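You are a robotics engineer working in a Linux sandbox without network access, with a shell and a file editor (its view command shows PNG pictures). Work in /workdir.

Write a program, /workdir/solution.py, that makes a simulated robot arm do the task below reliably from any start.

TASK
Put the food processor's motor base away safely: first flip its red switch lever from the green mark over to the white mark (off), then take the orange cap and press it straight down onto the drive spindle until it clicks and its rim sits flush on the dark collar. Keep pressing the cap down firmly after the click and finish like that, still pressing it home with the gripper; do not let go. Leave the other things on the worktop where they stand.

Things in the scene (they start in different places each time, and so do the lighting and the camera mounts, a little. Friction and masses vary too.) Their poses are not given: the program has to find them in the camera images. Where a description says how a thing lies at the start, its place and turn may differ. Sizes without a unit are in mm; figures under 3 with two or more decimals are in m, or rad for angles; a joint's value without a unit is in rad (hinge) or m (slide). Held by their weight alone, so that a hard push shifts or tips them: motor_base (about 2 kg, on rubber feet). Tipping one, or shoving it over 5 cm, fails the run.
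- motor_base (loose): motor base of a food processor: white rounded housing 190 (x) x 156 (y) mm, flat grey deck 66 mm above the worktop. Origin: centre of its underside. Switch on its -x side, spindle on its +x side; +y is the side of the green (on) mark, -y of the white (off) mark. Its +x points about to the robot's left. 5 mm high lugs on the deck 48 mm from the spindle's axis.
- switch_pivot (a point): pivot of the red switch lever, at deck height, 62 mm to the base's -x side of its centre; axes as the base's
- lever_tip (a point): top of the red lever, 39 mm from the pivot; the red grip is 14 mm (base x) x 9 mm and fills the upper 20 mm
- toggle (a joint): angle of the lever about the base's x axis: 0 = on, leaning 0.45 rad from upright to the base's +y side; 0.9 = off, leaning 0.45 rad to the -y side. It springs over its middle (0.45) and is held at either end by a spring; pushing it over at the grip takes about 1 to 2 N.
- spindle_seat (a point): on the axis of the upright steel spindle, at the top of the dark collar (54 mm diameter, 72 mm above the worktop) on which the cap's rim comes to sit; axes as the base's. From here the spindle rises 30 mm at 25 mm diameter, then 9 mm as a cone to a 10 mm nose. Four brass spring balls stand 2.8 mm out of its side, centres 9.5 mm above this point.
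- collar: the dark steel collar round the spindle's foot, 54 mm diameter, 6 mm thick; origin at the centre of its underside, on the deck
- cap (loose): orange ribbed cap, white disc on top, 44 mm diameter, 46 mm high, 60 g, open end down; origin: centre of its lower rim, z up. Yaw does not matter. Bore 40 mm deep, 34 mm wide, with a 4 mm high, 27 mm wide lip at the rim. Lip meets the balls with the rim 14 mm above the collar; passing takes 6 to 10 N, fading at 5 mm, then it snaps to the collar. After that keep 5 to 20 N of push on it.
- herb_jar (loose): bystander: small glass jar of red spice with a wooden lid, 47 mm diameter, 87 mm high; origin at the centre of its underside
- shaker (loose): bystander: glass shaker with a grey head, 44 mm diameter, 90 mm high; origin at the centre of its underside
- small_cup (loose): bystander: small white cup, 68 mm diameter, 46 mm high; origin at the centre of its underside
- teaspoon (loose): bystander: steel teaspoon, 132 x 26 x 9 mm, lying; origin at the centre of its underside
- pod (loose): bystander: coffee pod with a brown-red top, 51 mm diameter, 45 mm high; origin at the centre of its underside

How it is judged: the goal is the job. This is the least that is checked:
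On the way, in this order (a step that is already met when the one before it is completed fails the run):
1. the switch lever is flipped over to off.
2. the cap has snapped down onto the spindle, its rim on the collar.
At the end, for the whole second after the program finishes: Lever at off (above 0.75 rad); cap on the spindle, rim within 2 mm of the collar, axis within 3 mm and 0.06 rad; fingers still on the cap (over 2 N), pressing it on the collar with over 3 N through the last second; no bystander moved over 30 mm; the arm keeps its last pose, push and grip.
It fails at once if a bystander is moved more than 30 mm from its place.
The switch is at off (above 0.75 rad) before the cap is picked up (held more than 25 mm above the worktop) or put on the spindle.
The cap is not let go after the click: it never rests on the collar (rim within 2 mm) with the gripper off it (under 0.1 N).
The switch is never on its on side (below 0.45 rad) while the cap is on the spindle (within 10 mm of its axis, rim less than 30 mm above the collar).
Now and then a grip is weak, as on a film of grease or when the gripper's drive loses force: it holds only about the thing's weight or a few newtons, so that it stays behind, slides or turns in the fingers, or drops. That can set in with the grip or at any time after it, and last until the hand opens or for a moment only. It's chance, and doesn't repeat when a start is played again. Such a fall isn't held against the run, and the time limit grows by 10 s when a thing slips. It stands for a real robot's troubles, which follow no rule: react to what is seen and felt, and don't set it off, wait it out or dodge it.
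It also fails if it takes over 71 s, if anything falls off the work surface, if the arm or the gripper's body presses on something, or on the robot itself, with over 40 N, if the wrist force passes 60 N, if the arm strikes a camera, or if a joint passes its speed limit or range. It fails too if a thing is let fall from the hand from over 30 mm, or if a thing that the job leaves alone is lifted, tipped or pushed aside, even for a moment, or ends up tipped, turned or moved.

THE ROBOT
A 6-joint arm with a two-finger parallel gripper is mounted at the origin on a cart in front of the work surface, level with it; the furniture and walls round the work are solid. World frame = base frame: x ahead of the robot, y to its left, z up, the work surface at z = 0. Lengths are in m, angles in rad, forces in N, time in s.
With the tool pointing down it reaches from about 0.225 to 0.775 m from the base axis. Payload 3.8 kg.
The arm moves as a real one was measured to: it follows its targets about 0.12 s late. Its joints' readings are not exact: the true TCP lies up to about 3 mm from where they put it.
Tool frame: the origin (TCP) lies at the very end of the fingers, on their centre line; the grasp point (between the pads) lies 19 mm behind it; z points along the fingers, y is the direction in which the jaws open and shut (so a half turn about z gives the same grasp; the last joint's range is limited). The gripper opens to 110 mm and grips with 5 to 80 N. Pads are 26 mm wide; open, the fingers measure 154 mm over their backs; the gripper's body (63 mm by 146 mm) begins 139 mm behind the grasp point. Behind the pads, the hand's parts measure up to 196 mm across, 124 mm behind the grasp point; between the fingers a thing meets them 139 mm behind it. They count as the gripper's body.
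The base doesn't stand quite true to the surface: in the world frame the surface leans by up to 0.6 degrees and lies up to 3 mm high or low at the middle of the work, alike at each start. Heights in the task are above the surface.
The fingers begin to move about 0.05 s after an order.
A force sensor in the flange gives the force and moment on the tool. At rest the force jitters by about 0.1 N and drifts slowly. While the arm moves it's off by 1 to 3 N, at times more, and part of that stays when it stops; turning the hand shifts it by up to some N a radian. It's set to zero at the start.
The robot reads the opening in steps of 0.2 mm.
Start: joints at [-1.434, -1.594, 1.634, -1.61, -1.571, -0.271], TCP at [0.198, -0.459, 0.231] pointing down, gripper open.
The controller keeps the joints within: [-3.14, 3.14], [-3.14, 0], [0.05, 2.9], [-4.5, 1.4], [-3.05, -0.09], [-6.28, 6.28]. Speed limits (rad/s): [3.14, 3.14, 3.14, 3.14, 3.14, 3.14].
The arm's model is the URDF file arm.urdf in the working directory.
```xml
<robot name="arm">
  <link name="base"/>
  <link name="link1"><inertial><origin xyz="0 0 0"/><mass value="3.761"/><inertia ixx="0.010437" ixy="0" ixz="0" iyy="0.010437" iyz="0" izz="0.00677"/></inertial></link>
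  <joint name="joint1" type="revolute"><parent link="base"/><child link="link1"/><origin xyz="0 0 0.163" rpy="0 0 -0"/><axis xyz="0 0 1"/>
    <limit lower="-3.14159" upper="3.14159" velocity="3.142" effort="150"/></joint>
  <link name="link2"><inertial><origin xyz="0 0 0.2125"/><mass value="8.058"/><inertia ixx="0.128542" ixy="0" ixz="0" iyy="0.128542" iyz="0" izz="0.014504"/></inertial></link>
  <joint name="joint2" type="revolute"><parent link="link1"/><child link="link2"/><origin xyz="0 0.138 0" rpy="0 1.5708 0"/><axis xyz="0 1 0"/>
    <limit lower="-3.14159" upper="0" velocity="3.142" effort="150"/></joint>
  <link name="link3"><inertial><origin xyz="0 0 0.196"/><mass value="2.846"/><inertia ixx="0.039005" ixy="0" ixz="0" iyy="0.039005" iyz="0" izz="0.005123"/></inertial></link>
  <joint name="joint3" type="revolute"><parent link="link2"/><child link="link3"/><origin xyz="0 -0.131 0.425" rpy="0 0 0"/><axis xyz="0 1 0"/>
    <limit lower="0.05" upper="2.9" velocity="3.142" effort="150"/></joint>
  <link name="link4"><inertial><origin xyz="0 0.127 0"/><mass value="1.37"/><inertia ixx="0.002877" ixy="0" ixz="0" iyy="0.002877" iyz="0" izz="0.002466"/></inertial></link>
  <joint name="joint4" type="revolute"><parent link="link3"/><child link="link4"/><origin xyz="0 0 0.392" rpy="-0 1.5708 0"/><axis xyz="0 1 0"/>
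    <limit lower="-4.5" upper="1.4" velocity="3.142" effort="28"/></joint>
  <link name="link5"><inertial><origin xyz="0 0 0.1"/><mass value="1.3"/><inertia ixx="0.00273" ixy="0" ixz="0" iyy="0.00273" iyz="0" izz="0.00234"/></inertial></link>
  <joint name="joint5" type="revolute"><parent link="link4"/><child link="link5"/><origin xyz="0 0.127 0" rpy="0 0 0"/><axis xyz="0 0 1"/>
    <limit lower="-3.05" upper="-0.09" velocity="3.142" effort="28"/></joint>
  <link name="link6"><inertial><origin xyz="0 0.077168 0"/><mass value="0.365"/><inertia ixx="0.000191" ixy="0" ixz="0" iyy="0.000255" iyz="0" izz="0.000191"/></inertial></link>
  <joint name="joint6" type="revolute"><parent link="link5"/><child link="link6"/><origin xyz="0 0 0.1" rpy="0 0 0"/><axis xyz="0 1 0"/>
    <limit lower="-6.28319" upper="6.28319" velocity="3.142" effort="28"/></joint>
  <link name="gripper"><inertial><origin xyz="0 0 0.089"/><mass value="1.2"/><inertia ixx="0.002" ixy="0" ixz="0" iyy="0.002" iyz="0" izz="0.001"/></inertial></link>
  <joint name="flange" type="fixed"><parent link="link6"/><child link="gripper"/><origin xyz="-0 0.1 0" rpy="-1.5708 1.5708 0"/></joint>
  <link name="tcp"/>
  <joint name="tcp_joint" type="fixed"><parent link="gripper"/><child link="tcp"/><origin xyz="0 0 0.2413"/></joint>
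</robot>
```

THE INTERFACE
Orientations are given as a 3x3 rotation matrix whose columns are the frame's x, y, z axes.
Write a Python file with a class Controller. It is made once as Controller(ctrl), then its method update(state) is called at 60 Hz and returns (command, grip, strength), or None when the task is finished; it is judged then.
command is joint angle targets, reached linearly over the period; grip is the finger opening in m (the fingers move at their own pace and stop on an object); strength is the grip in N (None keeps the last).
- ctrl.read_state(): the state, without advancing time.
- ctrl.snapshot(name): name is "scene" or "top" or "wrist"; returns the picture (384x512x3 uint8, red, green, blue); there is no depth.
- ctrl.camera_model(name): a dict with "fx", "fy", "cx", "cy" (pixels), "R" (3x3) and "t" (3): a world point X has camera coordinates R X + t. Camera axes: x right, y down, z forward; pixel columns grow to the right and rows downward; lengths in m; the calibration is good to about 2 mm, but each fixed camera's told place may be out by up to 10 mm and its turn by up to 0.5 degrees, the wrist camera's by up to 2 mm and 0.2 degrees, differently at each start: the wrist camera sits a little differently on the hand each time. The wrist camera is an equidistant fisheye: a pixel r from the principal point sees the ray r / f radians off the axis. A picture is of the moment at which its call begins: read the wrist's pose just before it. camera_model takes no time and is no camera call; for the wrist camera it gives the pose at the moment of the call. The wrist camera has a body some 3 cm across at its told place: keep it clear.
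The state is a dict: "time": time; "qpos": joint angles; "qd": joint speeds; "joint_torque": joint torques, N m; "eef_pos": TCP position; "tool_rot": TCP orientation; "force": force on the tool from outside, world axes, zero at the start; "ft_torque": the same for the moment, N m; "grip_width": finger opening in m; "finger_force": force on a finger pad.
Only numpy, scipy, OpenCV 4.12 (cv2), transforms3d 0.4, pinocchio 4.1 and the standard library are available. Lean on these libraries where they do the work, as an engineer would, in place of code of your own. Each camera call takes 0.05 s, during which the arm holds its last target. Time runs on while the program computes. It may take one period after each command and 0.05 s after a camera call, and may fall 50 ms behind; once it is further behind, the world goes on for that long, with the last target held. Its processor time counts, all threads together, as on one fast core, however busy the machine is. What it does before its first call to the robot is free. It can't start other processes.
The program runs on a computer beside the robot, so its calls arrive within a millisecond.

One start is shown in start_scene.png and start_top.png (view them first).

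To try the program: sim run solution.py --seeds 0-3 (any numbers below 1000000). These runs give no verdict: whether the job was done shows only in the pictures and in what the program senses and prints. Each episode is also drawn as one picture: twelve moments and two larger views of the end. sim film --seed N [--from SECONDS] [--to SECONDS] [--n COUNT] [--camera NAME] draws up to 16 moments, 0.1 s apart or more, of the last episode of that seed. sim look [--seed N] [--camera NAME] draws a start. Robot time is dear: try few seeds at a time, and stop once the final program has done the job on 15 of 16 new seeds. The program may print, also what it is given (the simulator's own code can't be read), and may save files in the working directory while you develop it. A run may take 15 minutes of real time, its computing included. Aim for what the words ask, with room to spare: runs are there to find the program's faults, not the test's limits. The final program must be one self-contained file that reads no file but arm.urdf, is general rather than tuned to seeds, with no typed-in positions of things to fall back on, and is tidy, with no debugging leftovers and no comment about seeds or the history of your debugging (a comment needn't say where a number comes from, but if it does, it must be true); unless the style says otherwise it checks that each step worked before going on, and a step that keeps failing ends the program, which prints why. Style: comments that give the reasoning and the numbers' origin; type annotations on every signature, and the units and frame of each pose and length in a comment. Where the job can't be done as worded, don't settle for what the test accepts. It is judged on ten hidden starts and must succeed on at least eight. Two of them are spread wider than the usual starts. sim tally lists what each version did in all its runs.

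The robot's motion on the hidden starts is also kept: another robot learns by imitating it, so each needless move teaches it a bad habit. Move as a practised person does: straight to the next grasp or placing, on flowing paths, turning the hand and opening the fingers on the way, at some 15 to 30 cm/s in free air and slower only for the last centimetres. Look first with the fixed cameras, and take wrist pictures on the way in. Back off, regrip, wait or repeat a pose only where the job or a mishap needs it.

View /workdir/start_scene.png

View /workdir/start_top.png

```bash
cd /workdir; ls -la; sim --help; sim run --help; sim look --help; sim film --help; nproc; python3 -V
```

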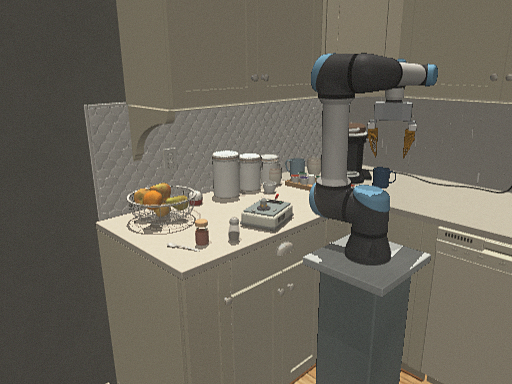

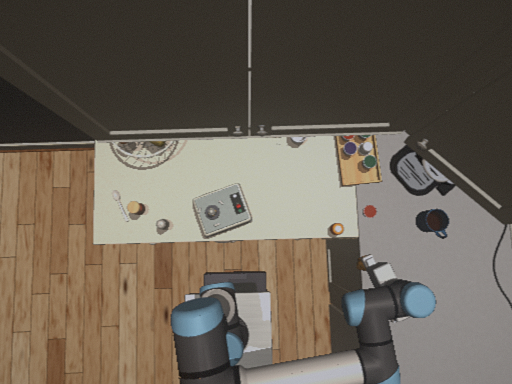

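```text
total 640
drwxr-xr-x  3 agent agent   4096 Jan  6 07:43 .
drwxr-xr-x 23 root  root    4096 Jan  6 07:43 ..
-rw-r--r--  1 agent agent   2853 Jan  1  1970 arm.urdf
drwxr-xr-x  2 agent agent   4096 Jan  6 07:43 pics
-rw-r--r--  1 agent agent 340076 Jan  1  1970 start_scene.png
-rw-r--r--  1 agent agent 293887 Jan  1  1970 start_top.png
usage: sim [-h] {run,look,film,tally} ...

positional arguments:
  {run,look,film,tally}

options:
  -h, --help            show this help message and exit
usage: sim run [-h] [--seeds SEEDS] [--film] program

positional arguments:
  program

options:
  -h, --help     show this help message and exit
  --seeds SEEDS
  --film
usage: sim look [-h] [--seed SEED] [--camera CAMERA]

options:
  -h, --help       show this help message and exit
  --seed SEED
  --camera CAMERA
usage: sim film [-h] [--seed SEED] [--from START] [--to STOP] [--n N]
                [--camera CAMERA]

options:
  -h, --help       show this help message and exit
  --seed SEED
  --from START
  --to STOP
  --n N
  --camera CAMERA
4
Python 3.13.15
```

```bash
cd /workdir; for s in 0 1 2 3 4 5; do sim look --seed $s --camera top; done; sim look --seed 0 --camera wrist;  sim look --seed 0; ls pics; python3 -c "import cv2, pinocchio, scipy; print(cv2.__version__)"; python3 -c "import matplotlib"
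```

```text
picture: /workdir/pics/look_1.png
picture: /workdir/pics/look_2.png
picture: /workdir/pics/look_3.png
picture: /workdir/pics/look_4.png
picture: /workdir/pics/look_5.png
picture: /workdir/pics/look_6.png
picture: /workdir/pics/look_7.png
picture: /workdir/pics/look_8.png
look_1.png
look_2.png
look_3.png
look_4.png
look_5.png
look_6.png
look_7.png
look_8.png
4.12.0
Traceback (most recent call last):
  File "<string>", line 1, in <module>
    import matplotlib
ModuleNotFoundError: No module named 'matplotlib'
```

```bash
cd /workdir; python3 -c "
import cv2,numpy as np
ims=[cv2.imread(f'pics/look_{i}.png') for i in range(1,9)]
print([i.shape for i in ims])
c=[cv2.resize(i[100:290,70:450],None,fx=2,fy=2,interpolation=cv2.INTER_CUBIC) for i in ims[:6]]
cv2.imwrite('m.png',np.vstack([np.hstack(c[i:i+2]) for i in (0,2,4)]))
"
```

View /workdir/m.png

View /workdir/pics/look_7.png

View /workdir/pics/look_8.png

```text
[(384, 512, 3), (384, 512, 3), (384, 512, 3), (384, 512, 3), (384, 512, 3), (384, 512, 3), (384, 512, 3), (384, 512, 3)]
```

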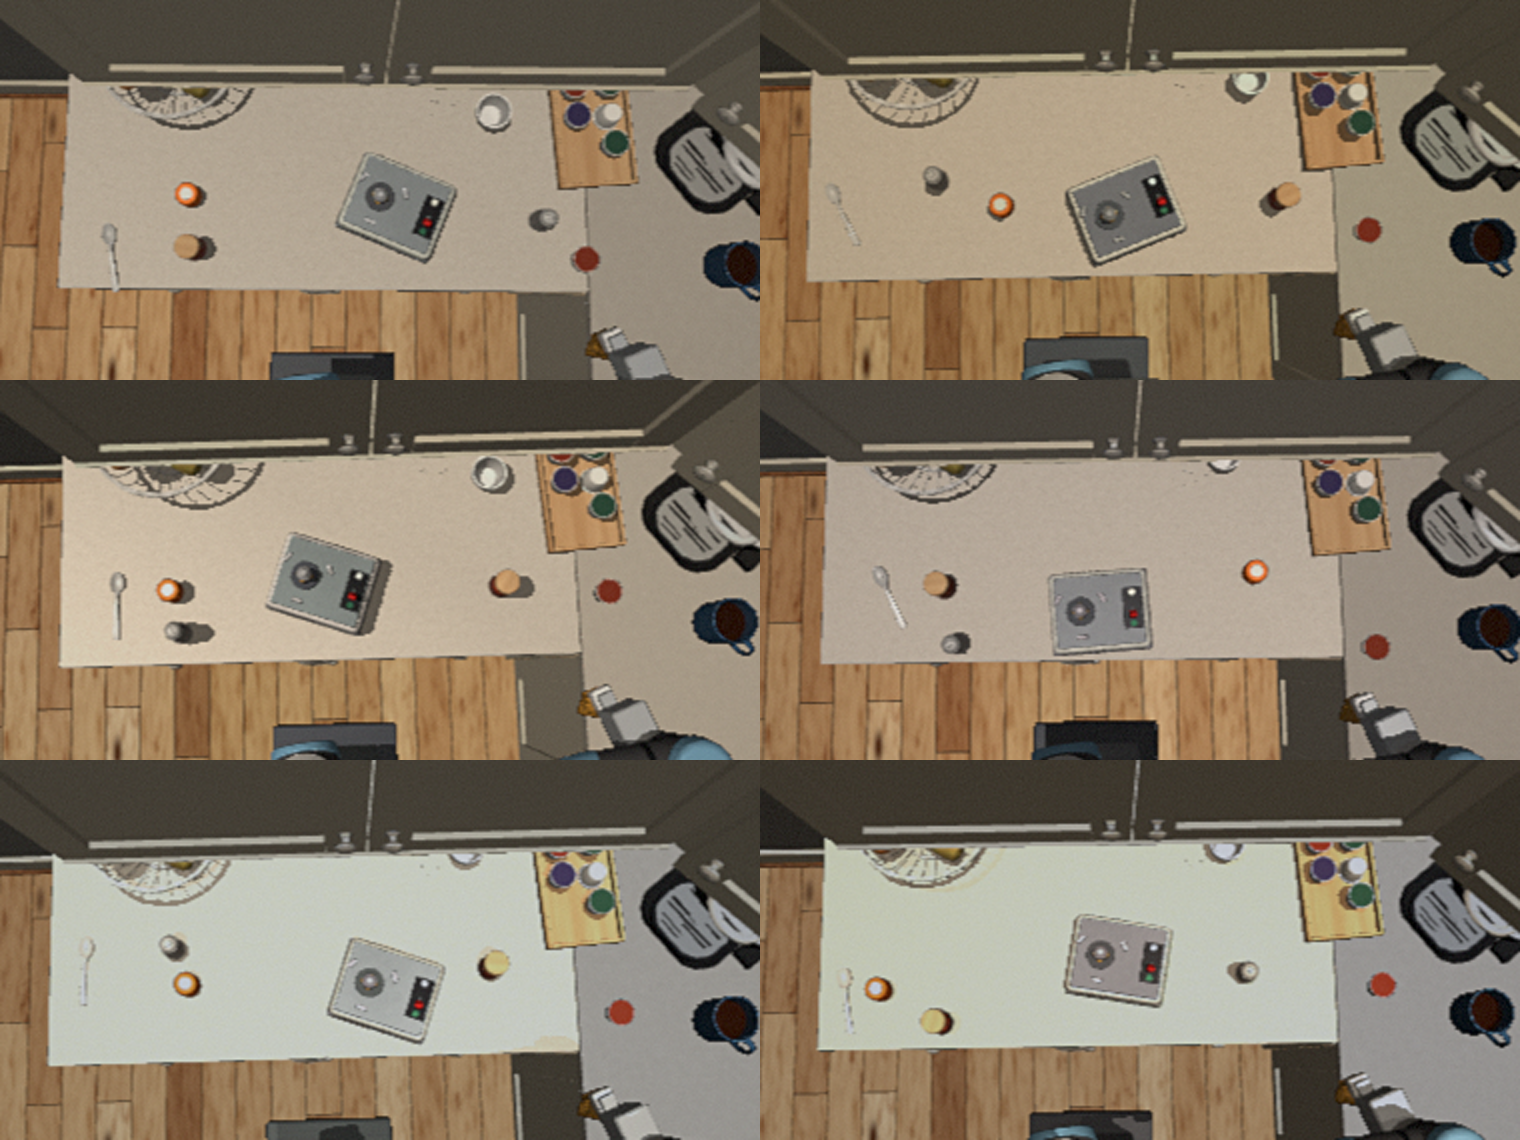

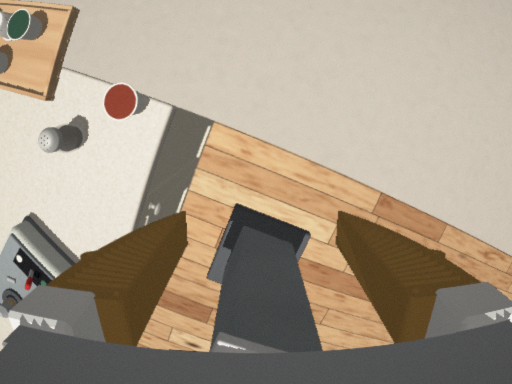

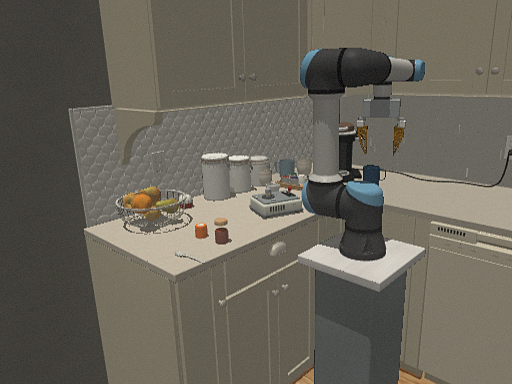

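```bash
cd /workdir; mkdir -p dev; cat > dev/probe0.py <<'E'
import numpy as np, pickle, cv2
class Controller:
    def __init__(s, ctrl):
        s.c=ctrl
        st=ctrl.read_state(); print(st)
        d={}
        for n in ("scene","top","wrist"):
            m=ctrl.camera_model(n); d[n]=(m,ctrl.snapshot(n)); print(n,m)
            R=np.array(m['R']);t=np.array(m['t']); print('pos',-R.T@t)
        Rt=np.array(st['tool_rot']); print('wrist in tool',Rt.T@(-R.T@t-st['eef_pos']),Rt.T@R.T)
        pickle.dump(d,open('dev/p0.pkl','wb'))
    def update(s,st): return None
E
sim run dev/probe0.py --seeds 0; ls dev; sim tally
```

```text
seed 0: ran (1.45 s)
  peaks (forces smoothed over 0.04 s; joint_speed as a share of its limit): {'wrist_N': 0.02, 'joint_speed': 0.0}
  printed:
    {'time': 0.0, 'qpos': array([-1.434336, -1.59432 ,  1.63386 , -1.610292, -1.5708  , -0.27138 ]), 'qd': array([ 0.00095104, -0.00063769, -0.00175116, -0.00123961, -0.0017452 ,
           -0.00013605]), 'joint_torque': array([-4.00883071e-03, -2.35020010e+01, -2.45468824e+01, -2.82047197e+00,
           -2.36548916e-02,  8.01646238e-03]), 'eef_pos': array([ 0.19827971, -0.45897518,  0.23108234]), 'tool_rot': array([[-3.96627719e-01,  9.17979549e-01, -9.66915135e-06],
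           [ 9.17979548e-01,  3.96627719e-01,  4.34150284e-05],
           [ 4.36891617e-05,  8.34352048e-06, -9.99999999e-01]]), 'force': array([0., 0., 0.]), 'ft_torque': array([-6.89360063e-05, -9.69951632e-04,  5.86733829e-04]), 'finger_force': 0.0, 'grip_width': 0.11044000000000001}
    scene {'fx': 422.10294336898437, 'fy': 422.10294336898437, 'cx': 265.4382554062548, 'cy': 194.12213392926074, 'R': array([[-0.7381641 , -0.67407618, -0.02711206],
           [-0.17617766,  0.23141013, -0.95677102],
           [ 0.65121056, -0.70147748, -0.28957582]]), 't': array([0.30999314, 0.18284584, 1.40747531])}
    pos [-0.65552362  1.15395884  0.59091697]
    top {'fx': 395.66050819422776, 'fy': 395.66050819422776, 'cx': 245.9909657089221, 'cy': 192.57732968491524, 'R': array([[-2.10934661e-04, -9.99992867e-01,  3.77101095e-03],
           [-9.90862377e-01, -2.99615542e-04, -1.34876465e-01],
           [ 1.34876632e-01, -3.76500300e-03, -9.90855246e-01]]), 't': array([-0.05271518,  0.5451404 ,  1.46093569])}
    pos [ 0.34310191 -0.04705104  1.52130119]
    wrist {'fx': 322.65068489228656, 'fy': 322.65068489228656, 'cx': 256.1790963083161, 'cy': 193.63644855647829, 'R': array([[-9.17618591e-01, -3.97461692e-01,  5.70428273e-04],
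           [-3.86790965e-01,  8.93311603e-01,  2.28882351e-01],
           [-9.14815366e-02,  2.09806064e-01, -9.73453925e-01]]), 't': array([0.00367961, 0.45747211, 0.57239352])}
    pos [ 0.232686   -0.52729427  0.45248933]
    wrist in tool [-0.07635234  0.00448887 -0.22141029] [[-9.08711236e-04  9.73463799e-01  2.28839259e-01]
     [-9.99999420e-01 -7.52142807e-04 -7.71401354e-04]
     [-5.78811490e-04 -2.28839827e-01  9.73463917e-01]]
1 run
p0.pkl
probe0.py
version 1, dev/probe0.py: 1 runs, on seeds 0; peak wrist force 0 N, highest fall 0 mm, largest shift of a thing to be left alone 0 mm
The program as it stands hasn't run.
```

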